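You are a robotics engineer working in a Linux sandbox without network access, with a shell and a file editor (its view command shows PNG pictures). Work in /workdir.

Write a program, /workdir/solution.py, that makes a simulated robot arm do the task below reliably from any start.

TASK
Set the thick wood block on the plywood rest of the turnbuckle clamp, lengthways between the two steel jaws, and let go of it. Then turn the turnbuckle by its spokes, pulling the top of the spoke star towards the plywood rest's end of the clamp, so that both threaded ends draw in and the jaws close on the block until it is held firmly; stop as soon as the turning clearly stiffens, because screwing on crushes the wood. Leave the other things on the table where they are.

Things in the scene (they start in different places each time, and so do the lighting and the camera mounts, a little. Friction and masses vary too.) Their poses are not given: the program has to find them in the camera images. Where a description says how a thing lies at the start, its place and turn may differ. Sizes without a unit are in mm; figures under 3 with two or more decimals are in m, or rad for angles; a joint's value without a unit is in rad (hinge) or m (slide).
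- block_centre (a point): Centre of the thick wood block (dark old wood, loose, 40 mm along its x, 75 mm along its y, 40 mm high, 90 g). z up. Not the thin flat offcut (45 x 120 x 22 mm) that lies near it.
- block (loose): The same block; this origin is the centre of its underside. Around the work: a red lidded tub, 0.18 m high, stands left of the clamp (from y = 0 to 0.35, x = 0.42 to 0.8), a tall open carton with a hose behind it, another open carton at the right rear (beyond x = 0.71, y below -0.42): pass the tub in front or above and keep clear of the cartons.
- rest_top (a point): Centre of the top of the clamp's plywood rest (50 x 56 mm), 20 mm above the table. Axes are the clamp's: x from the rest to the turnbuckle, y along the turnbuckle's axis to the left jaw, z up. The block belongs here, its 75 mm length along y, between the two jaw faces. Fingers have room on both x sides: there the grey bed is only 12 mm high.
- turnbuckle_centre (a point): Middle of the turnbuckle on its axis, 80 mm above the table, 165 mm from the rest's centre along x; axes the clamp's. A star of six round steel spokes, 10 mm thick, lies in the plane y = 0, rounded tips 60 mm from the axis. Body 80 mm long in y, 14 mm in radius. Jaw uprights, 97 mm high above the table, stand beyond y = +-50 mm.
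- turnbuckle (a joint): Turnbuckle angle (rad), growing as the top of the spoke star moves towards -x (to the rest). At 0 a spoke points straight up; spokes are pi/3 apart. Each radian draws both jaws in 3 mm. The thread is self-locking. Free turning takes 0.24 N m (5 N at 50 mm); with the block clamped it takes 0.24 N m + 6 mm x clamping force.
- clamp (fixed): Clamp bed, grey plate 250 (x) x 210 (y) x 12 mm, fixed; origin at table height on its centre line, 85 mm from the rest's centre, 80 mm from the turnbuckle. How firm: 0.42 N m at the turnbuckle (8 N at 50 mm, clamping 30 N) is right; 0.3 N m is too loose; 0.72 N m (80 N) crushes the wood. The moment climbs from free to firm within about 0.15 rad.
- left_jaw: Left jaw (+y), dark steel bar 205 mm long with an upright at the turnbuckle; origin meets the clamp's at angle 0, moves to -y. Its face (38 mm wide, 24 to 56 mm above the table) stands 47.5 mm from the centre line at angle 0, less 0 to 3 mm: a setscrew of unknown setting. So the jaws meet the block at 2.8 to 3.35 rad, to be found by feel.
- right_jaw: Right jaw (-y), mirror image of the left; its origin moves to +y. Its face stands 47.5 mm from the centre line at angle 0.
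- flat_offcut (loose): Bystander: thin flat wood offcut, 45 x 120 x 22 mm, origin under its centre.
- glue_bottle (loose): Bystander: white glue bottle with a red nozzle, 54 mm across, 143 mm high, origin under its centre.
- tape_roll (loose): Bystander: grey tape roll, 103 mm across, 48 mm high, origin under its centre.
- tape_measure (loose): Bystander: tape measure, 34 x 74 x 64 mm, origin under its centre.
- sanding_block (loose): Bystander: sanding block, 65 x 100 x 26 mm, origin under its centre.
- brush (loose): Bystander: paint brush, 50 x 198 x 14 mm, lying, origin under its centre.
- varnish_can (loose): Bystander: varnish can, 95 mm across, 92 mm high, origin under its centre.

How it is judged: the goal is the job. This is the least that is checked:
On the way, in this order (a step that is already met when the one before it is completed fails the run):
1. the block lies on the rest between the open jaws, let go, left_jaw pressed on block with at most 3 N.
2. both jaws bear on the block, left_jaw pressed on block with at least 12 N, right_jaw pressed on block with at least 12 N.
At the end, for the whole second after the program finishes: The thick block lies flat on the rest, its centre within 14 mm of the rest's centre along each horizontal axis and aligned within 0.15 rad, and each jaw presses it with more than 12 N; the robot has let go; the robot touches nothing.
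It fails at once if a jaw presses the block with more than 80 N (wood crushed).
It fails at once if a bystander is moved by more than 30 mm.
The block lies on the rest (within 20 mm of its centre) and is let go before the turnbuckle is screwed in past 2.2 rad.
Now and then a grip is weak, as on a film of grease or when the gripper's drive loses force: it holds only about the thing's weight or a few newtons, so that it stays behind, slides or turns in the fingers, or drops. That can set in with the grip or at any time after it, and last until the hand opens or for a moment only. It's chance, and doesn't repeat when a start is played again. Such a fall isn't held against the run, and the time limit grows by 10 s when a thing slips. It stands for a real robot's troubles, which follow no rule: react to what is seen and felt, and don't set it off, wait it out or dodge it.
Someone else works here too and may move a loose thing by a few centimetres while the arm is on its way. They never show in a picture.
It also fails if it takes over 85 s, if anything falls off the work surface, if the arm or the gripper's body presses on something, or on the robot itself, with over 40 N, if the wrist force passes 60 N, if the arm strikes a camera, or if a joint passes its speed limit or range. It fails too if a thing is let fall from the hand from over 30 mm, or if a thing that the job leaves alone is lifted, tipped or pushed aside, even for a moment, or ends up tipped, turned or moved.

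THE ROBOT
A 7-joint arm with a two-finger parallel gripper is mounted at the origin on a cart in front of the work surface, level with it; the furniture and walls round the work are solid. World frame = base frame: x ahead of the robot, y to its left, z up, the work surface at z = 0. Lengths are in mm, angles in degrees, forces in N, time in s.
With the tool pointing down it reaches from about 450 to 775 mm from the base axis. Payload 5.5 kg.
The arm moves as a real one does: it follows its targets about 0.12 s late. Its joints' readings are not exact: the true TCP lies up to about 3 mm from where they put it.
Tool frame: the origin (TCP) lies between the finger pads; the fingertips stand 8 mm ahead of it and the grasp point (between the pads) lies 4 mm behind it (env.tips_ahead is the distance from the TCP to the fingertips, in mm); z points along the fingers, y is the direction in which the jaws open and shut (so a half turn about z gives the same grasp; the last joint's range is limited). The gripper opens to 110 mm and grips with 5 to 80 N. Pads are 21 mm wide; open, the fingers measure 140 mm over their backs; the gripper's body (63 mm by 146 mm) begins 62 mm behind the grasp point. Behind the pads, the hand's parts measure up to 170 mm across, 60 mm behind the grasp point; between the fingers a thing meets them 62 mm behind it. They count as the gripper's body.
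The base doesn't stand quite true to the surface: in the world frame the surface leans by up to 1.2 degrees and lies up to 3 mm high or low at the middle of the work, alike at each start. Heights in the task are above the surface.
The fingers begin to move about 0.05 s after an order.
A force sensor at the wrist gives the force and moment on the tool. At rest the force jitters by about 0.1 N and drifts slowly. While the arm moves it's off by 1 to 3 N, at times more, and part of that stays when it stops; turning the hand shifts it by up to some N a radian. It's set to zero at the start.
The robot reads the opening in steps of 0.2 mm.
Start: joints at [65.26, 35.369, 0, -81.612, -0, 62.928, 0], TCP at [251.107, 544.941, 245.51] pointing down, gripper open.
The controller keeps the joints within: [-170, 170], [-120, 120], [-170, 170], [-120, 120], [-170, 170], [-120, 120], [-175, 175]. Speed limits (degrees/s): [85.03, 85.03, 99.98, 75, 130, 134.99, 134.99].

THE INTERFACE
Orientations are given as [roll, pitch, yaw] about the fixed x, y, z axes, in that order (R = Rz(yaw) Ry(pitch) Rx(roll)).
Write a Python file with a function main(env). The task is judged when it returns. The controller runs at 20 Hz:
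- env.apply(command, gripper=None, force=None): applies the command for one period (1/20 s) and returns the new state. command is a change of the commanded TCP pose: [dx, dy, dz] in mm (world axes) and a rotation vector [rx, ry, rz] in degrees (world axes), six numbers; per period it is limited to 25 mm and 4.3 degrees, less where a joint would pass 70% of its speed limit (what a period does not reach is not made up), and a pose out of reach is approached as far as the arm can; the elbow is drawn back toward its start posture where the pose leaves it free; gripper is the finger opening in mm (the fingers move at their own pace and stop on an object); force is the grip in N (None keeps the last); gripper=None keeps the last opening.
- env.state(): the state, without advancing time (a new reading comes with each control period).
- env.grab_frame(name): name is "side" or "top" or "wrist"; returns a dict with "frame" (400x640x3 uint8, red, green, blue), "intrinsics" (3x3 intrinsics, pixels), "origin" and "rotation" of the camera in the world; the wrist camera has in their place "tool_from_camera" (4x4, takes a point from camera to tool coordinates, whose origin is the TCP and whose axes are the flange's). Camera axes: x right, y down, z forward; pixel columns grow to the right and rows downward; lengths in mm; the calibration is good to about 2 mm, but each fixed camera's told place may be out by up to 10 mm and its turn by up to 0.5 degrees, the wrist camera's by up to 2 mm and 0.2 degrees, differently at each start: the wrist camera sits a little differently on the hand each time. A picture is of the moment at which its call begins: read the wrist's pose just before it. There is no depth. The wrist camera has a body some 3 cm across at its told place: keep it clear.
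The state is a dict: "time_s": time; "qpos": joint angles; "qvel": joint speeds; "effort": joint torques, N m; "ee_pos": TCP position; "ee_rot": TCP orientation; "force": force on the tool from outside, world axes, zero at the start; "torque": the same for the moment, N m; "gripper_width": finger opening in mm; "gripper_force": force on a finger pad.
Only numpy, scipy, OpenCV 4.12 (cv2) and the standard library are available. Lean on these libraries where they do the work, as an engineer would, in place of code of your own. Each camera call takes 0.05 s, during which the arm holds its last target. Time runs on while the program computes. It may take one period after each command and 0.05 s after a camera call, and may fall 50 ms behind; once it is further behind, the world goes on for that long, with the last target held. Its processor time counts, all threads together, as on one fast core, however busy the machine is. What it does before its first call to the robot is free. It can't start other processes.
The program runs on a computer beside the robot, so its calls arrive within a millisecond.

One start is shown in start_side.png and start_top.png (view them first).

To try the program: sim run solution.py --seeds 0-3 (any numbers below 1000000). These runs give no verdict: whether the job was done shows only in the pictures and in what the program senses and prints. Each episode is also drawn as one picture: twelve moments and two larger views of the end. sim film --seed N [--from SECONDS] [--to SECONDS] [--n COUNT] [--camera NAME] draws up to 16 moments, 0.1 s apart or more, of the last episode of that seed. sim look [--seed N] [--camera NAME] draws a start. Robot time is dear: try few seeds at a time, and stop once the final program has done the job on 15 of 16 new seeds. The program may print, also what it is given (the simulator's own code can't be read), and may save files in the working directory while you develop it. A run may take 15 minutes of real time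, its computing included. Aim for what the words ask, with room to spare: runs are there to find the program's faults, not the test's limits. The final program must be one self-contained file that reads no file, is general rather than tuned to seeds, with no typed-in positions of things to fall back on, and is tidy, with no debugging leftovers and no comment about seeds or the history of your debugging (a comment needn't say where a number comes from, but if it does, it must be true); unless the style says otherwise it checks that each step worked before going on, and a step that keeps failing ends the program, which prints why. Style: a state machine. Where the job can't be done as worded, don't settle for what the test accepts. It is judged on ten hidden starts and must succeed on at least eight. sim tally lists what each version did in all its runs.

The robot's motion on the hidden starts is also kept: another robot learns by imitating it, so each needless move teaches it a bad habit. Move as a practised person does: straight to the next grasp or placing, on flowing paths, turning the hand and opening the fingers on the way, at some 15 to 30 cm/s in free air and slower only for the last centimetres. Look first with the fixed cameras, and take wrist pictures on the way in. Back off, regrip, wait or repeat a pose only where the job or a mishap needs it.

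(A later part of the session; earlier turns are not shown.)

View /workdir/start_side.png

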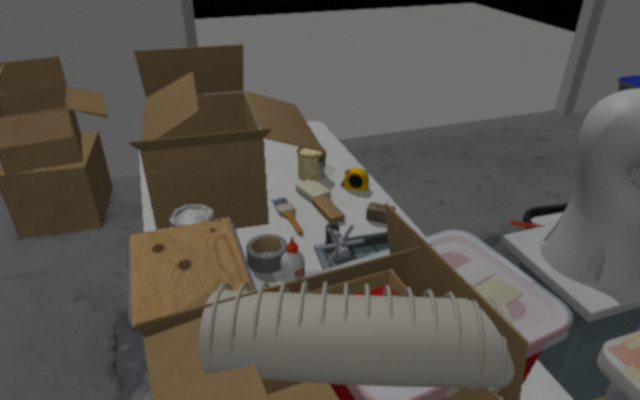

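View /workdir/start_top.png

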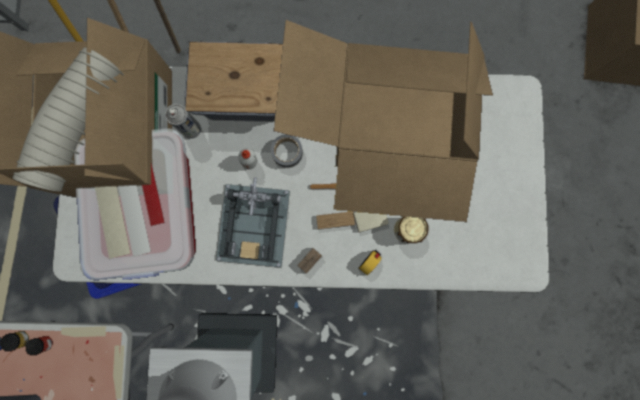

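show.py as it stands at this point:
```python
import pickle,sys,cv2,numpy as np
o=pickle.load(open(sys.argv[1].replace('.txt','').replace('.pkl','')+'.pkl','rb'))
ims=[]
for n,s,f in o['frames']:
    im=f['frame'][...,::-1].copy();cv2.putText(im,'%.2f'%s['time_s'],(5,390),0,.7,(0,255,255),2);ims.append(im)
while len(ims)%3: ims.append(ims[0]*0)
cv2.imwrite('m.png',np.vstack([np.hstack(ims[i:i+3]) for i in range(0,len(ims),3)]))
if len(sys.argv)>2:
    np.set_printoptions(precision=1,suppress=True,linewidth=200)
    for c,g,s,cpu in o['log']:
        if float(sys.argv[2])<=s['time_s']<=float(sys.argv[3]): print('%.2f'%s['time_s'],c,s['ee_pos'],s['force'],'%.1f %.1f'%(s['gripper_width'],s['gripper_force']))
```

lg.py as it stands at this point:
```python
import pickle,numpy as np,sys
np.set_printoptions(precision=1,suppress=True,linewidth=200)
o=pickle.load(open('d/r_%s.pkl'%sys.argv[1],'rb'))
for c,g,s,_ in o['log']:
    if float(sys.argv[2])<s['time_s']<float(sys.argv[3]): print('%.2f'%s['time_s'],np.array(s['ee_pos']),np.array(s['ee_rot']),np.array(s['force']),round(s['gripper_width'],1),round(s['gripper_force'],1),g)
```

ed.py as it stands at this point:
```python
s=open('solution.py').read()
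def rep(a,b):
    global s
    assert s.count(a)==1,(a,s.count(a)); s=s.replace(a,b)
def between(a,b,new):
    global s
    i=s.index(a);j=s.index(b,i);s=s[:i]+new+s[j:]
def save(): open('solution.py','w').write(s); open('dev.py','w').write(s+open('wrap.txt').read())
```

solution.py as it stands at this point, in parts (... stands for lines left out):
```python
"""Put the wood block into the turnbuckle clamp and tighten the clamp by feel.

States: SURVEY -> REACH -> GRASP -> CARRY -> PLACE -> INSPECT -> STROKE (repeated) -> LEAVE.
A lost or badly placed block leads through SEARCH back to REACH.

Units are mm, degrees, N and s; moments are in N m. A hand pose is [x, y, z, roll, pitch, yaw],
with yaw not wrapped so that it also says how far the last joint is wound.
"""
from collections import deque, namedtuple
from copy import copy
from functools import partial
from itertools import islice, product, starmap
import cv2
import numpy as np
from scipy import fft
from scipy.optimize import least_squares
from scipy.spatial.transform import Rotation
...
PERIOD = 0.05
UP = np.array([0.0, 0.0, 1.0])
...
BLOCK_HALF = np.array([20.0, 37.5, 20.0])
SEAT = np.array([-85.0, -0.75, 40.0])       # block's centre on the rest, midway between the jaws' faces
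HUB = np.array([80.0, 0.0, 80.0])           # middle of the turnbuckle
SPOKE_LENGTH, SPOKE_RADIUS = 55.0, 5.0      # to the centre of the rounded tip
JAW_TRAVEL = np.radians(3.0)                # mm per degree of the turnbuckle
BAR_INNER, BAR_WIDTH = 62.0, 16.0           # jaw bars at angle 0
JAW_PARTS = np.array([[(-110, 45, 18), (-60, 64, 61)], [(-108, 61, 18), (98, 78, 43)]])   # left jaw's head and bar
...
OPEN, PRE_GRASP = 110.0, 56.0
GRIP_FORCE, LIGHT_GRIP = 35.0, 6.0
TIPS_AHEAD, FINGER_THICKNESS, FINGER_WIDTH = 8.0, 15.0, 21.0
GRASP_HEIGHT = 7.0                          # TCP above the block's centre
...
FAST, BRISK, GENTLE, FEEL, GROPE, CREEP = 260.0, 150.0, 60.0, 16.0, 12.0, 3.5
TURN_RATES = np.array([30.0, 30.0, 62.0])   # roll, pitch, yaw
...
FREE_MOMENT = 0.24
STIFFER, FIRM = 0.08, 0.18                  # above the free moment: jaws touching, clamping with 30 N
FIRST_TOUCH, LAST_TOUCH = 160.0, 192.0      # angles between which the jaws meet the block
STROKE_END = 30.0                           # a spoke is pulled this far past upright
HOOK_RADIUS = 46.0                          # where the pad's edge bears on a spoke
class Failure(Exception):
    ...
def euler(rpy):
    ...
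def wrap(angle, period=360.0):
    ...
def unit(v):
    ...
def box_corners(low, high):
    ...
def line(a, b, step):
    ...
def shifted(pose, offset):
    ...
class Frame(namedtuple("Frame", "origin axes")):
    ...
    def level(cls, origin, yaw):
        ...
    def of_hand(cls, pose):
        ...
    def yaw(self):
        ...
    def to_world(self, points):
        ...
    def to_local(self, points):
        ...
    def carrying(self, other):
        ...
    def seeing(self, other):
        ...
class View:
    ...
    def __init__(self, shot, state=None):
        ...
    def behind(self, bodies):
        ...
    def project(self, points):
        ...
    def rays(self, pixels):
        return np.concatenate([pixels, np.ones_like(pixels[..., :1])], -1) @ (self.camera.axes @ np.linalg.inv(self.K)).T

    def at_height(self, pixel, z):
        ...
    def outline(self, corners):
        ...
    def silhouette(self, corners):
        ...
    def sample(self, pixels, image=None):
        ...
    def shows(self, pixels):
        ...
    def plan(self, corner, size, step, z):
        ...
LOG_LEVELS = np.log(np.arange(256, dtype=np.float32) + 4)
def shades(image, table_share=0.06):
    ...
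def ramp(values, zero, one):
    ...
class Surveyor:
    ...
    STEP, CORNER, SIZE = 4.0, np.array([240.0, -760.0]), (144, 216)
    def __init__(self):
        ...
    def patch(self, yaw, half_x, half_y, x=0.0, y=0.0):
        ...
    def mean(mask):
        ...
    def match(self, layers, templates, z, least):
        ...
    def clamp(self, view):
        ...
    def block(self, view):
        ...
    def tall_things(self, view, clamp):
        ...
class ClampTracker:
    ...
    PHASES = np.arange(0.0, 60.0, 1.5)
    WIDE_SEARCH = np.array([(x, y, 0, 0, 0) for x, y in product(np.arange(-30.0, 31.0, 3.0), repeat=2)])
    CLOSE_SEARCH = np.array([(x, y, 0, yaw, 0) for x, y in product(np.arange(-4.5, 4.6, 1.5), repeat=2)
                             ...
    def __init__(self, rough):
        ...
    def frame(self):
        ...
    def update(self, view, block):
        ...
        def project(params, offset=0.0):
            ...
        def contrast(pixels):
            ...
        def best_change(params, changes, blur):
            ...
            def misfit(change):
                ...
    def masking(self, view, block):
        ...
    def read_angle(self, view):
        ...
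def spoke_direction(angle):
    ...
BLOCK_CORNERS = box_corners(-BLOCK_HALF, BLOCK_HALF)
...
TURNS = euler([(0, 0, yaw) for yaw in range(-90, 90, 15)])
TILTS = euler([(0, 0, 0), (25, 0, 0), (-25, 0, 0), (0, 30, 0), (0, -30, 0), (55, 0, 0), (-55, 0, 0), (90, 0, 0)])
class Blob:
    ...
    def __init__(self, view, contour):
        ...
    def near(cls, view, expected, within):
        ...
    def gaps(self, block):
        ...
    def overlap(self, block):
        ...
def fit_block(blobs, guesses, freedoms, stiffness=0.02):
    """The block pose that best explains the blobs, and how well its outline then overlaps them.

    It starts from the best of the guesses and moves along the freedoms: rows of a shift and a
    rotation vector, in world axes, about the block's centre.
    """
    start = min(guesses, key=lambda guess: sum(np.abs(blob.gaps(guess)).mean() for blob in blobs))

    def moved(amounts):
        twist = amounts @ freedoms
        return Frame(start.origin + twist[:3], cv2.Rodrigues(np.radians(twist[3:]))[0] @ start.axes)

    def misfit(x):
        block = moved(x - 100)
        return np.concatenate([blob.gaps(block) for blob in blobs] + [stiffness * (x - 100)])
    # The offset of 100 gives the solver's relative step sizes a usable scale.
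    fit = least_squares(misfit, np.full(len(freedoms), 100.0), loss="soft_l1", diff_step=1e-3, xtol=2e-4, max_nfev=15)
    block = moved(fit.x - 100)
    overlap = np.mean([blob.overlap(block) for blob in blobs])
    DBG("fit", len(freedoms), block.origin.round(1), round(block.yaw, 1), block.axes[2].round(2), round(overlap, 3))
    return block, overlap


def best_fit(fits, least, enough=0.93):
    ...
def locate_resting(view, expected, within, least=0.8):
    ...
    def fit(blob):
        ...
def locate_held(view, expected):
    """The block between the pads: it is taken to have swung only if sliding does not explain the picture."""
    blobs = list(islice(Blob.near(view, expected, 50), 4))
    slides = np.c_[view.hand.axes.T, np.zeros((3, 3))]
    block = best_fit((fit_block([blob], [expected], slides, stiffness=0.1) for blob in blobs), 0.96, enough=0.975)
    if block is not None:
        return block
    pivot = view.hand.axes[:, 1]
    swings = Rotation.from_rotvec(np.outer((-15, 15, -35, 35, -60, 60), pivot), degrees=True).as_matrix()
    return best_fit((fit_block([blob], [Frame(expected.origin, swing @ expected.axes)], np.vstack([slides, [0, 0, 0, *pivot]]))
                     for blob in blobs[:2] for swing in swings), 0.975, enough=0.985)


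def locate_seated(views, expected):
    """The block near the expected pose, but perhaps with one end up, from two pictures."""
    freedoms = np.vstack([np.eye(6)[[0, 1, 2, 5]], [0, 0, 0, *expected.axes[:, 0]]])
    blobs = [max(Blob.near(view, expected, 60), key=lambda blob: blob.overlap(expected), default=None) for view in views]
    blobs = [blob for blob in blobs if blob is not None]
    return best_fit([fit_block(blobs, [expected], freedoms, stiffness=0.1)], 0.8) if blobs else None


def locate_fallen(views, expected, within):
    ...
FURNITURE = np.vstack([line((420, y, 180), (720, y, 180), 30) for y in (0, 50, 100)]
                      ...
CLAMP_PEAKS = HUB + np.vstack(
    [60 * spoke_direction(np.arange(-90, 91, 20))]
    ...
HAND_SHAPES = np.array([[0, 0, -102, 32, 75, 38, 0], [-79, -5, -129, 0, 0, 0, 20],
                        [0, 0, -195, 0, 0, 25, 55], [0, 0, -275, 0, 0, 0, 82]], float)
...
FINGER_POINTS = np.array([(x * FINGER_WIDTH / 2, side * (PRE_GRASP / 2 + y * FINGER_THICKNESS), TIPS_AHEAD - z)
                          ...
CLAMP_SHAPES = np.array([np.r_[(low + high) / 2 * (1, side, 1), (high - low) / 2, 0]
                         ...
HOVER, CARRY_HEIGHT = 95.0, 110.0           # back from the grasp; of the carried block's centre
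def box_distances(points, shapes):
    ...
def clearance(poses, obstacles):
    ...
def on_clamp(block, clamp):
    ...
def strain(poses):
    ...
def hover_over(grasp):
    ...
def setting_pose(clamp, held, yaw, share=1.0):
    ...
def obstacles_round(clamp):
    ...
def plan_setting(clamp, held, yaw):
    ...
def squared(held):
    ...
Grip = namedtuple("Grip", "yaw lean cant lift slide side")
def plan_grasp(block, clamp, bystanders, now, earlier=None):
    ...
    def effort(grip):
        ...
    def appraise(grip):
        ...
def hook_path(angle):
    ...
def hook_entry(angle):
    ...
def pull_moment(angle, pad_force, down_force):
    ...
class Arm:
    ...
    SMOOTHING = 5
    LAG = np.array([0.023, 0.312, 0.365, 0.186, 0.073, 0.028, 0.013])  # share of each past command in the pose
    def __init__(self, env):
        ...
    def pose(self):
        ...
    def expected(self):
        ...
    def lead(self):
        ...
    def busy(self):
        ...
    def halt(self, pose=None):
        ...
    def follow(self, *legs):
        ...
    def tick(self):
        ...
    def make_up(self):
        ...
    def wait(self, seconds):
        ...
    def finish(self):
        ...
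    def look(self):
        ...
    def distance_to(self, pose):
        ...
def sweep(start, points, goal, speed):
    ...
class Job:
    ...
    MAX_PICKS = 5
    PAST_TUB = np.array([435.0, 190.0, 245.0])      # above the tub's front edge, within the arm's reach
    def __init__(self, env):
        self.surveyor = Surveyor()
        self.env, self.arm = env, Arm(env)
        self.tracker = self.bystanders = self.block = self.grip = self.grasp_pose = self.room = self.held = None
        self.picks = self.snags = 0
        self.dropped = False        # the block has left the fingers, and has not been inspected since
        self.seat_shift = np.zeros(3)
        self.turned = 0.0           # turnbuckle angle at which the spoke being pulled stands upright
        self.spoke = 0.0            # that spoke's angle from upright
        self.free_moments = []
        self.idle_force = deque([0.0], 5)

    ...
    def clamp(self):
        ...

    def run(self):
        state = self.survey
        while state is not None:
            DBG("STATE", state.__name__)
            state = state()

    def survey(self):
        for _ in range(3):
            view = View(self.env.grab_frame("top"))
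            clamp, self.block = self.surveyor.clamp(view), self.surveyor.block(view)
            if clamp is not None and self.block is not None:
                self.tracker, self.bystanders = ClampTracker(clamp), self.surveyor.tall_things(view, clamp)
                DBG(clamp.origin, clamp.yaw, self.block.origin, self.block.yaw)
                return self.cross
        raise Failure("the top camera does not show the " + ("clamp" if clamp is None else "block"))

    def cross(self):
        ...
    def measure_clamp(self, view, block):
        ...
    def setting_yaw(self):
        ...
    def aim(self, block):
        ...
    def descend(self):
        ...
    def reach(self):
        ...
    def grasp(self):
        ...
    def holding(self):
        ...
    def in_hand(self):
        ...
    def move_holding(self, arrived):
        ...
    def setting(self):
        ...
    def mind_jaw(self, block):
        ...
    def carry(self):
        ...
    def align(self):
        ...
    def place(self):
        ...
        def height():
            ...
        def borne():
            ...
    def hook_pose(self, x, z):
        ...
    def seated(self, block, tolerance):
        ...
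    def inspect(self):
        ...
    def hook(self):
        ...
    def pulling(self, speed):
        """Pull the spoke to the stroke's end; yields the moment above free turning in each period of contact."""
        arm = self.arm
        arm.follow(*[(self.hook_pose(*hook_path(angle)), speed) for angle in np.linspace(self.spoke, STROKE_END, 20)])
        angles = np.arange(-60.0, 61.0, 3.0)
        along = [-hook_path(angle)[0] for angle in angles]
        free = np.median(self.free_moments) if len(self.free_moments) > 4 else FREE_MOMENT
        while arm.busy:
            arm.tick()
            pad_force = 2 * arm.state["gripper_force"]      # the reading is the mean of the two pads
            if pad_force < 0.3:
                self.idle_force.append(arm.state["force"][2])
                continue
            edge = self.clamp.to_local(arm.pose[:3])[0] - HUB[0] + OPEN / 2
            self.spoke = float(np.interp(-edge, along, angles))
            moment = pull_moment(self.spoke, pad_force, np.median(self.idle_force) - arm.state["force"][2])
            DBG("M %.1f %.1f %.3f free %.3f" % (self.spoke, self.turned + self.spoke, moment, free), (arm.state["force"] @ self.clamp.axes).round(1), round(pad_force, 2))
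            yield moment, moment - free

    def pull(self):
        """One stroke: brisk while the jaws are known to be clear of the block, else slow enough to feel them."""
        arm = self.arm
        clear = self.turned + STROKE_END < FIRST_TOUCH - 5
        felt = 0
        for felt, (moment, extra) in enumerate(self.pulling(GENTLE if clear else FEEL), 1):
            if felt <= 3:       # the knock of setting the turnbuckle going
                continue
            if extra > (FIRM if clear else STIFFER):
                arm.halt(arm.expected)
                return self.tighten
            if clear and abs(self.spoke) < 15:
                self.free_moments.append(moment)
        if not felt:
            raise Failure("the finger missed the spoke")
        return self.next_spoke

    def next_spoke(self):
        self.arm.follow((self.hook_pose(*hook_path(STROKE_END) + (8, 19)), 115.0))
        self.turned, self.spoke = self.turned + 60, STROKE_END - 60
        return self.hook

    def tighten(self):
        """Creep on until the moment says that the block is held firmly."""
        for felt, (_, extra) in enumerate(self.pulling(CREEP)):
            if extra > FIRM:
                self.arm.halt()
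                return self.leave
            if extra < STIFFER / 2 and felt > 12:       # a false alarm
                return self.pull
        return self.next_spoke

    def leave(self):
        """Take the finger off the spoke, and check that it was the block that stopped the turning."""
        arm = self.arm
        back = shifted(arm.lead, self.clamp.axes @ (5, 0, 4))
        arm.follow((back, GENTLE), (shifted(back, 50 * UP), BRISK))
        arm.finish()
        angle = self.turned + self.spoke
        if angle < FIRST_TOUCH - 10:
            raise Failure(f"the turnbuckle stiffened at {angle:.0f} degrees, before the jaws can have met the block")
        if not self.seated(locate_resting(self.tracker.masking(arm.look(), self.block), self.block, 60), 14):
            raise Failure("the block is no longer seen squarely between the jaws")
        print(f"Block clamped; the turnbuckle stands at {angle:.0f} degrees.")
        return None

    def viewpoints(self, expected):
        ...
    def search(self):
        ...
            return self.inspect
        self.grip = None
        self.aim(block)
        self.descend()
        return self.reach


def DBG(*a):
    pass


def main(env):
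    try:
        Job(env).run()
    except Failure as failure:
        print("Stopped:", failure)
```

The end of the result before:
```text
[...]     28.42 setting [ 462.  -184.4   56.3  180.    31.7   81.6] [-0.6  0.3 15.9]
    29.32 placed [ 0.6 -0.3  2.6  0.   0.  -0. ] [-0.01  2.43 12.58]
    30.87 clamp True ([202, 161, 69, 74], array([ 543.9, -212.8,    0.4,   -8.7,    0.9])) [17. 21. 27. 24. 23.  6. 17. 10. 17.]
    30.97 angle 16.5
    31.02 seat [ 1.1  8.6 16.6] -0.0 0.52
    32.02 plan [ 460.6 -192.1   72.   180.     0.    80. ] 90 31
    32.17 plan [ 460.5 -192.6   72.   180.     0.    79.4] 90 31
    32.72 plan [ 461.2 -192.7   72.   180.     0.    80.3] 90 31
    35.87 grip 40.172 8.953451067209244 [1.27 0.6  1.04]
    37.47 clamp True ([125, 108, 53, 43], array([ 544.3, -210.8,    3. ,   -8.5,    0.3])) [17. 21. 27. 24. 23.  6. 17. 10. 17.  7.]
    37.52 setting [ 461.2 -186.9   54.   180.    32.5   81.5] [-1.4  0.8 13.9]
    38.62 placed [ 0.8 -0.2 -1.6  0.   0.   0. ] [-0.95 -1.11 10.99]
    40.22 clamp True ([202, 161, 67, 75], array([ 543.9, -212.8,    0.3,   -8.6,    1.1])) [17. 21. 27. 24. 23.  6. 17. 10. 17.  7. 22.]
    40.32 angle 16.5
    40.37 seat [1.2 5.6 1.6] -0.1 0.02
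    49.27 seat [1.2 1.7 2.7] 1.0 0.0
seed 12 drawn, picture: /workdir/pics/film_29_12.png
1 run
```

```bash
cd /workdir && for f in d/r_922{1877634,2021256,2084967,2254662}.txt; do grep -E 'setting| seat ' $f | head -2; done; sed -n '/^30.97/,/^40.37/p' d/r_9223519812.txt | cut -c1-150; python3 show.py d/r_9223519812 30 41 > /dev/null; python3 lg.py 9223519812 37.4 38.9
```

```text
7.51 setting [ 515.4 -202.3   48.6  180.   -16.   259.9] [-0.9  0.3  6.8]
10.06 seat [0.5 0.4 0.3] 0.6 -0.03
9.52 setting [ 518.6 -216.3   48.3  180.    33.4  263.3] [3.1 0.8 8.2]
12.32 seat [-0.8 -2.7 -0.1] 2.8 0.03
8.05 setting [ 448.3 -193.6   45.8  180.    16.    86.4] [1.8 1.5 5. ]
10.60 seat [ 2.1 -1.1  1.2] 0.1 0.01
9.85 setting [ 418.4 -161.2   46.7  180.     8.    91.6] [0.4 0.2 5.9]
12.35 seat [ 1.5 -1.   2.3] 0.2 -0.02
30.97 angle 16.5
31.02 fit 5 [ 462.1 -192.4   57. ] -8.7 [-0.    0.52  0.86] 0.952
31.02 seat [ 1.1  8.6 16.6] -0.0 0.52
31.02 STATE search
31.32 fit 3 [ 440.  -180.9   20.4] 8.6 [0. 0. 1.] 0.813
31.32 fit 3 [ 441.5 -180.6   20.4] 7.4 [0. 0. 1.] 0.851
31.32 fit 3 [ 438.1 -180.3   20.4] 11.3 [0. 0. 1.] 0.814
31.32 fit 3 [ 464.8 -180.9   20.4] 35.5 [0. 0. 1.] 0.404
32.02 fit 6 [ 460.6 -192.1   54.9] -5.9 [-0.11  0.54  0.84] 0.959
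32.02 plan [ 460.6 -192.1   72.   180.     0.    80. ] 90 31
32.02 STATE reach
32.07 fit 3 [ 460.5 -192.6   54.9] -6.5 [-0.11  0.54  0.84] 0.969
32.17 plan [ 460.5 -192.6   72.   180.     0.    79.4] 90 31
32.62 fit 3 [ 461.2 -192.7   54.9] -5.6 [-0.11  0.54  0.84] 0.944
32.72 plan [ 461.2 -192.7   72.   180.     0.    80.3] 90 31
32.72 STATE grasp
35.87 grip 40.172 8.953451067209244 [1.27 0.6  1.04]
35.87 STATE carry
37.37 STATE al
37.37 fit 3 [ 462.1 -197.   111. ] -8.7 [-0.    0.02  1.  ] 0.987
37.47 clamp True ([125, 108, 53, 43], array([ 544.3, -210.8,    3. ,   -8.5,    0.3])) [17. 21. 27. 24. 23.  6. 17. 10. 17.  7.]
37.52 STATE place
37.52 setting [ 461.2 -186.9   54.   180.    32.5   81.5] [-1.4  0.8 13.9]
38.62 placed [ 0.8 -0.2 -1.6  0.   0.   0. ] [-0.95 -1.11 10.99]
38.77 STATE inspect
40.22 clamp True ([202, 161, 67, 75], array([ 543.9, -212.8,    0.3,   -8.6,    1.1])) [17. 21. 27. 24. 23.  6. 17. 10. 17.  7. 22.]
40.32 angle 16.5
40.37 fit 5 [ 461.7 -195.5   41.9] -8.6 [-0.    0.02  1.  ] 0.947
37.47 [ 462.7 -188.1  119.1] [-180.    32.2   81.4] [ 1.3  0.4 -0.8] 39.9 34.9 0.0
37.52 [ 462.7 -188.2  117.8] [-180.    32.4   81.4] [ 1.6  0.8 -1. ] 39.9 34.9 0.0
37.57 [ 462.7 -188.2  116.2] [-180.    32.4   81.4] [ 1.1  0.6 -1.1] 39.9 34.9 0.0
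37.62 [ 462.7 -188.2  114.5] [-180.    32.5   81.4] [ 1.1  0.2 -1. ] 39.9 34.9 0.0
37.67 [ 462.6 -188.1  112.4] [180.   32.5  81.4] [ 0.7  0.5 -0.3] 39.9 34.9 0.0
37.72 [ 462.6 -187.9  110. ] [180.   32.5  81.4] [ 0.9  0.3 -0. ] 39.9 34.9 0.0
37.77 [ 462.5 -187.7  107. ] [180.   32.5  81.4] [0.7 0.6 0.4] 39.9 34.9 0.0
37.82 [ 462.4 -187.5  103.2] [180.   32.5  81.5] [ 1.   0.3 -0.4] 39.9 34.9 0.0
37.87 [ 462.3 -187.3   98.9] [180.   32.5  81.5] [ 0.7  0.1 -0.7] 39.9 34.9 0.0
37.92 [ 462.3 -187.2   94.5] [180.   32.5  81.5] [ 1.2  0.2 -1.8] 39.9 34.9 0.0
37.97 [ 462.2 -187.1   90. ] [180.   32.5  81.5] [ 0.9  0.8 -0.9] 39.9 34.9 0.0
38.02 [ 462.2 -187.1   85.5] [180.   32.5  81.5] [ 1.1  0.  -1.5] 39.9 34.9 0.0
38.07 [ 462.2 -187.1   81. ] [-180.    32.5   81.5] [ 0.6 -0.  -1.1] 39.9 34.9 0.0
38.12 [ 462.2 -187.1   76.6] [-180.    32.5   81.5] [ 0.9  1.  -1.2] 39.9 34.9 0.0
38.17 [ 462.2 -187.1   72.4] [-180.    32.5   81.5] [ 1.3  0.5 -1.5] 40.2 6.0 0.0
38.22 [ 462.2 -187.1   68.4] [-180.    32.5   81.5] [ 1.6  0.4 -1.7] 40.2 6.0 0.0
38.27 [ 462.2 -187.1   64.9] [-180.    32.5   81.5] [ 1.3  0.2 -2.1] 40.2 6.0 0.0
38.32 [ 462.2 -187.1   61.9] [-180.    32.5   81.5] [ 1.2  0.5 -2. ] 40.2 6.0 0.0
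38.37 [ 462.1 -187.1   59.4] [-180.    32.5   81.5] [ 1.2  1.3 -1.4] 40.2 6.0 0.0
38.42 [ 462.1 -187.1   57.4] [-180.    32.5   81.5] [ 1.   0.6 -1. ] 40.2 6.0 0.0
38.47 [ 462.1 -187.1   55.8] [-180.    32.5   81.5] [ 1.1  0.4 -1. ] 40.2 6.0 0.0
38.52 [ 462.1 -187.1   54.5] [-180.    32.5   81.5] [ 1.4  0.1 -0.9] 40.2 6.0 0.0
38.57 [ 462.1 -187.1   53.4] [-180.    32.5   81.5] [ 0.9  0.3 -0.9] 40.2 6.0 0.0
38.62 [ 462.1 -187.2   52.5] [-180.    32.5   81.5] [-0.9 -1.1 11. ] 39.9 6.0 0.0
38.67 [ 462.1 -187.2   51.7] [-180.    32.5   81.5] [-1.   2.2 11.1] 39.9 6.0 110.0
38.72 [ 462.4 -187.2   51.6] [-180.    32.5   81.5] [ 1.   0.6 -0.6] 49.1 0.0 110.0
38.77 [ 462.7 -187.2   52.1] [-180.    32.5   81.5] [1.3 0.2 0.1] 65.8 0.0 110.0
38.82 [ 462.9 -187.3   52.4] [-180.    32.5   81.5] [ 1.1  0.2 -0.7] 85.4 0.0 110.0
38.87 [ 462.9 -187.3   53.3] [-180.    32.5   81.5] [ 1.  -0.1 -1.5] 101.2 0.0 110.0
```

```bash
cd /workdir && python3 - <<'E'
from ed import *
rep("States: SURVEY -> REACH -> GRASP -> CARRY -> PLACE -> INSPECT -> STROKE (repeated) -> LEAVE.\nA lost or badly placed block leads through SEARCH back to REACH.",
"""States:  survey -> cross -> reach -> grasp -> carry -> align -> place -> inspect
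         -> hook -> pull -> next_spoke -> hook -> ... -> pull -> tighten -> leave
A lost or badly placed block leads through search back to reach.""")
rep('''"""Pull the spoke to the stroke's end; yields the moment above free turning in each period of contact."""''',
'''"""Pull the spoke to the stroke's end; in each period of contact, yield the moment above free turning."""''')
rep("            moment = pull_moment(self.spoke,","            self.moment = pull_moment(self.spoke,")
rep("self.turned + self.spoke, moment, free)","self.turned + self.spoke, self.moment, free)")
rep("yield moment, moment - free","yield self.moment - free")
rep("for felt, (moment, extra) in","for felt, extra in")
rep("self.free_moments.append(moment)","self.free_moments.append(self.moment)")
rep("for felt, (_, extra) in","for felt, extra in")
rep("        self.free_moments = []\n","        self.moment, self.free_moments = 0.0, []\n")
rep('''print(f"Block clamped; the turnbuckle stands at {angle:.0f} degrees.")''','''print(f"Block clamped with {self.moment:.2f} N m; the turnbuckle stands at {angle:.0f} degrees.")''')
rep("""    def survey(self):
""",'''    def survey(self):
        """Find the clamp, the block and the tall bystanders with the top camera."""
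''')
rep("""    def next_spoke(self):
""",'''    def next_spoke(self):
        """Lift the finger off the spoke; the next one stands a sixth of a turn behind."""
''')
rep("""        return np.concatenate([pixels, np.ones_like(pixels[..., :1])], -1) @ (self.camera.axes @ np.linalg.inv(self.K)).T
""","""        homogeneous = np.concatenate([pixels, np.ones_like(pixels[..., :1])], -1)
        return homogeneous @ (self.camera.axes @ np.linalg.inv(self.K)).T
""")
rep("""    return best_fit((fit_block([blob], [Frame(expected.origin, swing @ expected.axes)], np.vstack([slides, [0, 0, 0, *pivot]]))
                     for blob in blobs[:2] for swing in swings), 0.975, enough=0.985)
""","""    freedoms = np.vstack([slides, [0, 0, 0, *pivot]])
    fits = (fit_block([blob], [Frame(expected.origin, swing @ expected.axes)], freedoms)
            for blob in blobs[:2] for swing in swings)
    return best_fit(fits, 0.975, enough=0.985)
""")
rep("""    blobs = [max(Blob.near(view, expected, 60), key=lambda blob: blob.overlap(expected), default=None) for view in views]
""","""    blobs = [max(Blob.near(view, expected, 60), key=lambda blob: blob.overlap(expected), default=None)
             for view in views]
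""")
save()
E
cp solution.py soldbg.py
cat > strip.py <<'E'
import re
s=open('soldbg.py').read()
s=s.replace("def DBG(*a):\n    pass\n\n\n","")
s="".join(l for l in s.splitlines(True) if not re.match(r'\s*(DBG\(|self\.dbg)',l))
s=s.replace("""    overlap = np.mean([blob.overlap(block) for blob in blobs])
    return block, overlap
""","""    return block, np.mean([blob.overlap(block) for blob in blobs])
""")
open('solution.py','w').write(s)
E
python3 strip.py; grep -n -i -E 'dbg|seed' solution.py; awk 'length>120{print FILENAME": "FNR": "length}' solution.py; python3 -m pyflakes solution.py; sed -n '/^class Job/,$p' solution.py
```

```text
class Job:
    """The state machine: each state does its step, checks it and returns the next state."""

    MAX_PICKS = 5
    PAST_TUB = np.array([435.0, 190.0, 245.0])      # above the tub's front edge, within the arm's reach

    def __init__(self, env):
        self.surveyor = Surveyor()
        self.env, self.arm = env, Arm(env)
        self.tracker = self.bystanders = self.block = self.grip = self.grasp_pose = self.room = self.held = None
        self.picks = self.snags = 0
        self.dropped = False        # the block has left the fingers, and has not been inspected since
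        self.seat_shift = np.zeros(3)
        self.turned = 0.0           # turnbuckle angle at which the spoke being pulled stands upright
        self.spoke = 0.0            # that spoke's angle from upright
        self.moment, self.free_moments = 0.0, []
        self.idle_force = deque([0.0], 5)

    @property
    def clamp(self):
        return self.tracker.frame

    def run(self):
        state = self.survey
        while state is not None:
            state = state()

    def survey(self):
        """Find the clamp, the block and the tall bystanders with the top camera."""
        for _ in range(3):
            view = View(self.env.grab_frame("top"))
            clamp, self.block = self.surveyor.clamp(view), self.surveyor.block(view)
            if clamp is not None and self.block is not None:
                self.tracker, self.bystanders = ClampTracker(clamp), self.surveyor.tall_things(view, clamp)
                return self.cross
        raise Failure("the top camera does not show the " + ("clamp" if clamp is None else "block"))

    def cross(self):
        """Pass the tub towards the block, measuring the clamp while going over it."""
        arm = self.arm
        self.aim(self.block)
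        x, y, _ = rough = self.clamp.origin
        over_clamp = np.array([np.clip(x - 50, 460, 520), min(y, -130), 215.0])
        arm.follow(*sweep(arm.lead, [self.PAST_TUB, over_clamp], hover_over(self.grasp_pose), FAST))
        for mark in (y + 10, y - 50):
            while arm.busy and Frame.of_hand(arm.pose).to_world((-30, 0, 200))[1] > mark:
                arm.tick()
            self.measure_clamp(arm.look(), self.block)
            if self.tracker.fixes:
                break
        # The top camera is out by about as much for the other things as for the clamp.
        self.bystanders = self.bystanders + self.clamp.origin - rough
        self.block = Frame(self.block.origin + self.clamp.origin - rough, self.block.axes)
        return self.reach

    def measure_clamp(self, view, block):
        self.tracker.update(view, block)
        self.arm.tick()

    @property
    def setting_yaw(self):
        return self.clamp.yaw + self.grip.side

    def aim(self, block):
        self.block = block
        self.grip, self.grasp_pose, self.room = plan_grasp(block, self.clamp, self.bystanders, self.arm.lead, self.grip)

    def descend(self):
        """Line up above the block, then go down along the fingers, slowly for the last centimetres."""
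        grasp = self.grasp_pose
        axis = euler(grasp[3:])[:, 2]
        height = (grasp[:3] - self.arm.lead[:3]) @ axis
        lined_up = np.clip(height - 25, 40, HOVER)
        last_speed = GENTLE if self.picks <= 1 else GROPE      # a fallen block may lie hard against something
        self.arm.follow((shifted(grasp, -lined_up * axis), FAST if height > HOVER else BRISK),
                        (shifted(grasp, -32 * axis), 120.0), (grasp, last_speed))

    def reach(self):
        """Close in on the block, following it in wrist pictures in case it is moved."""
        arm = self.arm
        self.picks += 1
        if self.picks > self.MAX_PICKS:
            raise Failure("the block could not be brought onto the rest")
        marks = [mark for mark in (175, 115) if arm.distance_to(self.grasp_pose) > mark - 25] + [60]
        for mark in marks:
            while arm.busy and arm.distance_to(self.grasp_pose) > mark:
                arm.tick()
            if mark < 120:
                arm.opening = PRE_GRASP
            block = locate_resting(self.tracker.masking(arm.look(), self.block), self.block, 90)
            if block is None and mark < 120:
                arm.halt(arm.command)
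                return self.search
            arm.tick()
            if block is not None:
                if mark == marks[-1] and len(marks) < 6 and np.linalg.norm(block.origin - self.block.origin) > 10:
                    marks.append(52)
                self.aim(block)
                self.descend()
        if self.room < -2:
            arm.halt(arm.command)
            raise Failure("there is no room for the hand round the block")
        return self.grasp

    def grasp(self):
        """Finish the descent and close the fingers on the block."""
        arm = self.arm
        calm = arm.state["force"]
        while arm.busy:
            arm.tick()
            if np.linalg.norm(arm.state["force"] - calm) > 8:   # a finger has come down on something
                arm.halt(shifted(arm.pose, 2 * UP))
                if arm.distance_to(self.grasp_pose) + self.grip.lift > 15:
                    return self.search
                arm.wait(0.2)
        # A block that must roll to fit the pads is gripped lightly until it is off its support.
        square = np.abs(Frame.of_hand(arm.pose).seeing(self.block).axes[1]).max() > np.cos(np.radians(6))
        arm.opening, arm.squeeze = 0.0, GRIP_FORCE if square else 1.5 * LIGHT_GRIP
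        for _ in range(16):
            arm.tick()
            if arm.state["gripper_force"] > 0.6 * arm.squeeze and self.holding():
                break
        if not self.holding():
            return self.search
        self.held = Frame.of_hand(arm.pose).seeing(self.block)
        if arm.state["gripper_width"] < 2 * BLOCK_HALF[0] + 2:
            self.held = squared(self.held)
        return self.carry

    def holding(self):
        return 37 < self.arm.state["gripper_width"] < 53 and self.arm.state["gripper_force"] > 0

    def in_hand(self):
        return Frame.of_hand(self.arm.pose).carrying(self.held)

    def move_holding(self, arrived):
        """Go on until arrived() is true; stops and returns False if the block leaves the fingers."""
        arm = self.arm
        while arm.busy and not arrived():
            self.block = self.in_hand()
            arm.tick()
            if not self.holding():      # stop at once, so as not to come down on a falling block
                legs = arm.legs or [(arm.lead, GENTLE)]
                arm.halt(np.r_[arm.command[:2], max(arm.command[2], arm.pose[2] + 4), arm.command[3:]])
                arm.wait(0.15)
                if not self.holding():
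                    self.dropped = True
                    return False
                arm.follow(*legs)
        return True

    def setting(self):
        return shifted(plan_setting(self.clamp, self.held, self.setting_yaw), self.seat_shift)

    def mind_jaw(self, block):
        """If a jaw has pushed one end of the block up, aim further from that jaw."""
        length = self.clamp.seeing(block).axes[:, 1]
        if abs(length[2]) > 0.07:
            self.seat_shift = self.seat_shift - 2.5 * np.sign(length[1] * length[2]) * self.clamp.axes[:, 1]

    def carry(self):
        """Lift the block and take it over the jaw to above the rest."""
        arm = self.arm
        rise = self.clamp.origin[2] + CARRY_HEIGHT - self.in_hand().origin[2]
        axis = euler(arm.lead[3:])[:, 2]
        lifted = shifted(arm.lead, max(rise - 15, 10) * axis / axis[2])
        above = shifted(self.setting(), (CARRY_HEIGHT - SEAT[2]) * UP)
        crest = np.r_[lifted[:2] + 0.2 * (above[:2] - lifted[:2]), above[2]]
        ready = shifted(above, -12 * UP)
        arm.follow((lifted, 200.0), *sweep(lifted, [crest], above, FAST), (ready, GENTLE))
        off_support = arm.pose[2] + 8
        held = self.move_holding(lambda: arm.pose[2] > off_support)
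        arm.squeeze = GRIP_FORCE
        if not (held and self.move_holding(lambda: not arm.legs and np.abs(arm.pose - ready).max() < 12)):
            return self.search
        return self.align

    def align(self):
        """One picture shows both how the block sits in the hand and where the jaws are."""
        arm = self.arm
        view = arm.look()
        block = locate_held(view, view.hand.carrying(self.held))
        if block is not None:
            self.held = view.hand.seeing(block)
            if self.snags:
                self.mind_jaw(block)
        arm.tick()
        self.measure_clamp(view, view.hand.carrying(self.held))
        if not self.tracker.fixes:
            raise Failure("the wrist camera does not find the clamp")
        return self.place

    def place(self):
        """Lower the block between the jaws until the rest bears it, then let go."""
        arm = self.arm
        setting = self.setting()
        arm.follow((shifted(setting, 48 * UP), 100.0), (shifted(setting, 12 * UP), 90.0),
                   (shifted(setting, 3 * UP), GENTLE), (shifted(setting, -9 * UP), 20.0))
        forces = [arm.state["force"][2]]

        def height():
            return arm.pose[2] - setting[2]

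        def borne():
            forces.append(arm.state["force"][2])
            if height() < 26:   # the arm is stiff: a light grip lets the block slide and settle rather than jam
                arm.squeeze = LIGHT_GRIP
            load = forces[-1] - np.median(forces)
            return load > 2.2 if height() < 4 else load > 6 and height() > 24 and self.snags < 2

        if not self.move_holding(borne):
            return self.search
        arm.halt()
        if height() > 20:       # caught on a jaw
            self.snags += 1
            arm.follow((shifted(setting, 55 * UP), BRISK))
            return self.align if self.move_holding(lambda: False) else self.search
        arm.opening = OPEN
        arm.wait(0.15)
        arm.squeeze = GRIP_FORCE
        return self.inspect

    def hook_pose(self, x, z):
        """The hand pose with the far pad's lower edge at (x, z) from the turnbuckle's axis."""
        place = self.clamp.to_world(HUB + (x - OPEN / 2, 0, z + TIPS_AHEAD))
        return np.r_[place, 180, 0, self.setting_yaw]

    def seated(self, block, tolerance):
        if block is None:
            return False
        seat = self.clamp.seeing(block)
        return (np.abs(seat.origin - SEAT).max() < tolerance and abs(wrap(seat.yaw, 180)) < 8
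                and abs(seat.axes[2, 1]) < np.sin(np.radians(11)))

    def inspect(self):
        """On the way to the turnbuckle, check the block's seat and read the spokes."""
        arm = self.arm
        self.block, self.dropped = self.clamp.carrying(Frame.level(SEAT, 0)), False
        above_block = self.block.origin[2] + 52
        risen = shifted(arm.lead, max(above_block - arm.lead[2], 0) * UP)
        arc, over_star = [self.hook_pose(-85, 55)[:3], self.hook_pose(-45, 76)[:3]], self.hook_pose(35, 76)
        arm.follow((risen, 200.0), *sweep(risen, arc if arm.lead[2] < arc[0][2] else [], over_star, 220.0))
        while arm.pose[2] < above_block + 15:
            arm.tick()
        views = [arm.look()]
        while arm.legs or arm.distance_to(over_star) > 20:
            arm.tick()
        views.append(arm.look())
        self.measure_clamp(views[1], self.block)
        angle = self.tracker.read_angle(views[1])
        arm.tick()
        block = locate_seated([self.tracker.masking(view, self.block) for view in views], self.block)
        if not self.seated(block, 10):
            if block is not None:
                self.mind_jaw(block)
            return self.search
        if angle is None:
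            raise Failure("the wrist camera does not find the spokes")
        self.spoke = wrap(angle + 15, 60.0) - 15
        self.turned = angle - self.spoke
        return self.hook

    def hook(self):
        """Bring the far finger over the next spoke's tip and down behind it."""
        arm = self.arm
        if self.turned + self.spoke > LAST_TOUCH + 15:
            raise Failure("the turnbuckle does not stiffen where the jaws should meet the block")
        arm.legs += [(self.hook_pose(*point), 115.0) for point in hook_entry(self.spoke)]
        while arm.legs:
            arm.tick()
        return self.pull

    def pulling(self, speed):
        """Pull the spoke to the stroke's end; in each period of contact, yield the moment above free turning."""
        arm = self.arm
        arm.follow(*[(self.hook_pose(*hook_path(angle)), speed) for angle in np.linspace(self.spoke, STROKE_END, 20)])
        angles = np.arange(-60.0, 61.0, 3.0)
        along = [-hook_path(angle)[0] for angle in angles]
        free = np.median(self.free_moments) if len(self.free_moments) > 4 else FREE_MOMENT
        while arm.busy:
            arm.tick()
            pad_force = 2 * arm.state["gripper_force"]      # the reading is the mean of the two pads
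            if pad_force < 0.3:
                self.idle_force.append(arm.state["force"][2])
                continue
            edge = self.clamp.to_local(arm.pose[:3])[0] - HUB[0] + OPEN / 2
            self.spoke = float(np.interp(-edge, along, angles))
            self.moment = pull_moment(self.spoke, pad_force, np.median(self.idle_force) - arm.state["force"][2])
            yield self.moment - free

    def pull(self):
        """One stroke: brisk while the jaws are known to be clear of the block, else slow enough to feel them."""
        arm = self.arm
        clear = self.turned + STROKE_END < FIRST_TOUCH - 5
        felt = 0
        for felt, extra in enumerate(self.pulling(GENTLE if clear else FEEL), 1):
            if felt <= 3:       # the knock of setting the turnbuckle going
                continue
            if extra > (FIRM if clear else STIFFER):
                arm.halt(arm.expected)
                return self.tighten
            if clear and abs(self.spoke) < 15:
                self.free_moments.append(self.moment)
        if not felt:
            raise Failure("the finger missed the spoke")
        return self.next_spoke

    def next_spoke(self):
        """Lift the finger off the spoke; the next one stands a sixth of a turn behind."""
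        self.arm.follow((self.hook_pose(*hook_path(STROKE_END) + (8, 19)), 115.0))
        self.turned, self.spoke = self.turned + 60, STROKE_END - 60
        return self.hook

    def tighten(self):
        """Creep on until the moment says that the block is held firmly."""
        for felt, extra in enumerate(self.pulling(CREEP)):
            if extra > FIRM:
                self.arm.halt()
                return self.leave
            if extra < STIFFER / 2 and felt > 12:       # a false alarm
                return self.pull
        return self.next_spoke

    def leave(self):
        """Take the finger off the spoke, and check that it was the block that stopped the turning."""
        arm = self.arm
        back = shifted(arm.lead, self.clamp.axes @ (5, 0, 4))
        arm.follow((back, GENTLE), (shifted(back, 50 * UP), BRISK))
        arm.finish()
        angle = self.turned + self.spoke
        if angle < FIRST_TOUCH - 10:
            raise Failure(f"the turnbuckle stiffened at {angle:.0f} degrees, before the jaws can have met the block")
        if not self.seated(locate_resting(self.tracker.masking(arm.look(), self.block), self.block, 60), 14):
            raise Failure("the block is no longer seen squarely between the jaws")
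        print(f"Block clamped with {self.moment:.2f} N m; the turnbuckle stands at {angle:.0f} degrees.")
        return None

    def viewpoints(self, expected):
        """Poses above and to either side of a place, drawn towards the rest as far as the furniture needs."""
        now, seat = self.arm.lead, self.clamp.to_world(SEAT)
        sideways = euler([0, 0, now[5]])[:, 1]
        for place in np.linspace(expected.origin[:2], seat[:2], 6):
            over = np.r_[max(place[0], 450), place[1], self.clamp.origin[2] + 175, 180, 0, now[5]]
            poses = np.array([shifted(over, offset) for offset in (-35 * sideways, 35 * sideways, 60 * UP)])
            at_fingers = poses - np.r_[70 * UP, 0, 0, 0]
            if clearance(np.vstack([np.linspace(now, poses[0], 4)[1:], poses, at_fingers]), FURNITURE).min() > 15:
                break
        return poses

    def search(self):
        """Let go and find the block again, wherever and however it lies."""
        arm = self.arm
        table = self.clamp.origin[2]
        expected = Frame.level([*self.block.origin[:2], table + BLOCK_HALF[2]], self.block.yaw)
        arm.opening = max(arm.opening, PRE_GRASP)
        if arm.state["gripper_force"] > 0 and arm.state["gripper_width"] > 5:
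            arm.wait(0.2)
        axis = euler(arm.lead[3:])[:, 2]
        arm.follow((shifted(arm.lead, max(table + 100 - arm.lead[2], 15) * axis / axis[2]), BRISK))
        arm.finish()
        arm.opening = OPEN
        views = [arm.look()]
        block = locate_resting(views[0], expected, 120, least=0.87)
        if block is None or on_clamp(block, self.clamp):    # it is not lying flat on the table
            for pose in self.viewpoints(expected):
                arm.follow((pose, FAST))
                arm.finish()
                views.append(arm.look())
                block = locate_fallen([self.tracker.masking(view, expected) for view in views[-2:]], expected, 200)
                if block is not None:
                    break
            else:
                raise Failure("the block is lost")
        if self.dropped and self.seated(block, 6):      # it fell into place
            return self.inspect
        self.grip = None
        self.aim(block)
        self.descend()
        return self.reach


def main(env):
    try:
        Job(env).run()
    except Failure as failure:
        print("Stopped:", failure)
```

```bash
cd /workdir && sim run solution.py --seeds 100-103
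```

```text
seed 100: ran (19.95 s)
  peaks (forces smoothed over 0.04 s; joint_speed as a share of its limit): {'wrist_N': 10.82, 'joint_speed': 0.64}
  printed:
    Block clamped with 0.44 N m; the turnbuckle stands at 178 degrees.
seed 101: ran (18.75 s)
  peaks (forces smoothed over 0.04 s; joint_speed as a share of its limit): {'wrist_N': 10.17, 'joint_speed': 0.7}
  printed:
    Block clamped with 0.44 N m; the turnbuckle stands at 170 degrees.
seed 102: ran (19.55 s)
  peaks (forces smoothed over 0.04 s; joint_speed as a share of its limit): {'wrist_N': 10.13, 'joint_speed': 0.59}; upsets: ['block was moved 26 mm at 3.3 s']
  printed:
    Block clamped with 0.44 N m; the turnbuckle stands at 177 degrees.
seed 103: ran (20.6 s)
  peaks (forces smoothed over 0.04 s; joint_speed as a share of its limit): {'wrist_N': 12.5, 'joint_speed': 0.55}; upsets: ['block was moved 18 mm at 3.6 s']
  printed:
    Block clamped with 0.45 N m; the turnbuckle stands at 181 degrees.
seed 100 drawn, picture: /workdir/pics/film_33_100.png
seed 101 drawn, picture: /workdir/pics/film_33_101.png
seed 102 drawn, picture: /workdir/pics/film_33_102.png
seed 103 drawn, picture: /workdir/pics/film_33_103.png
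4 run
```

View /workdir/pics/film_33_102.png

```bash
cd /workdir && sim run solution.py --seeds 104-107
```

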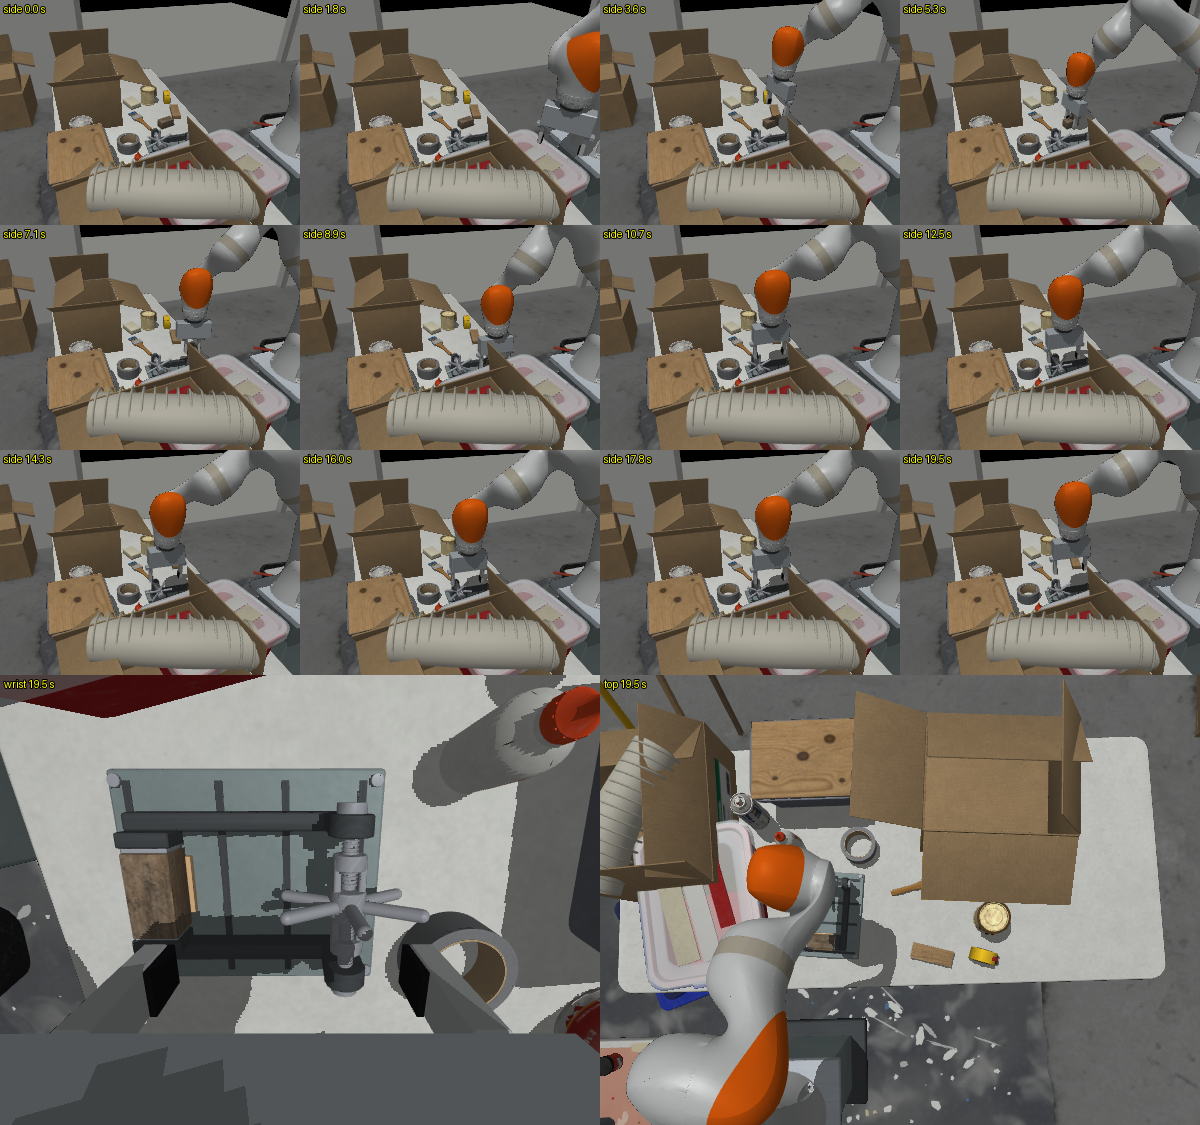

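```text
seed 104: ran (18.82 s, 0.12 s of it while the program computed)
  peaks (forces smoothed over 0.04 s; joint_speed as a share of its limit): {'wrist_N': 11.45, 'joint_speed': 0.59}
  printed:
    Block clamped with 0.43 N m; the turnbuckle stands at 180 degrees.
seed 105: ran (22.35 s, 0.15 s of it while the program computed)
  peaks (forces smoothed over 0.04 s; joint_speed as a share of its limit): {'wrist_N': 12.28, 'joint_speed': 0.56}; upsets: ['block was moved 29 mm at 3.8 s']
  printed:
    Block clamped with 0.47 N m; the turnbuckle stands at 191 degrees.
seed 106: ran (19.92 s, 0.07 s of it while the program computed)
  peaks (forces smoothed over 0.04 s; joint_speed as a share of its limit): {'wrist_N': 12.49, 'joint_speed': 0.61}
  printed:
    Block clamped with 0.44 N m; the turnbuckle stands at 186 degrees.
seed 107: ran (18.7 s)
  peaks (forces smoothed over 0.04 s; joint_speed as a share of its limit): {'wrist_N': 9.12, 'joint_speed': 0.59}
  printed:
    Block clamped with 0.45 N m; the turnbuckle stands at 168 degrees.
seed 104 drawn, picture: /workdir/pics/film_37_104.png
seed 105 drawn, picture: /workdir/pics/film_37_105.png
seed 106 drawn, picture: /workdir/pics/film_37_106.png
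seed 107 drawn, picture: /workdir/pics/film_37_107.png
4 run
```

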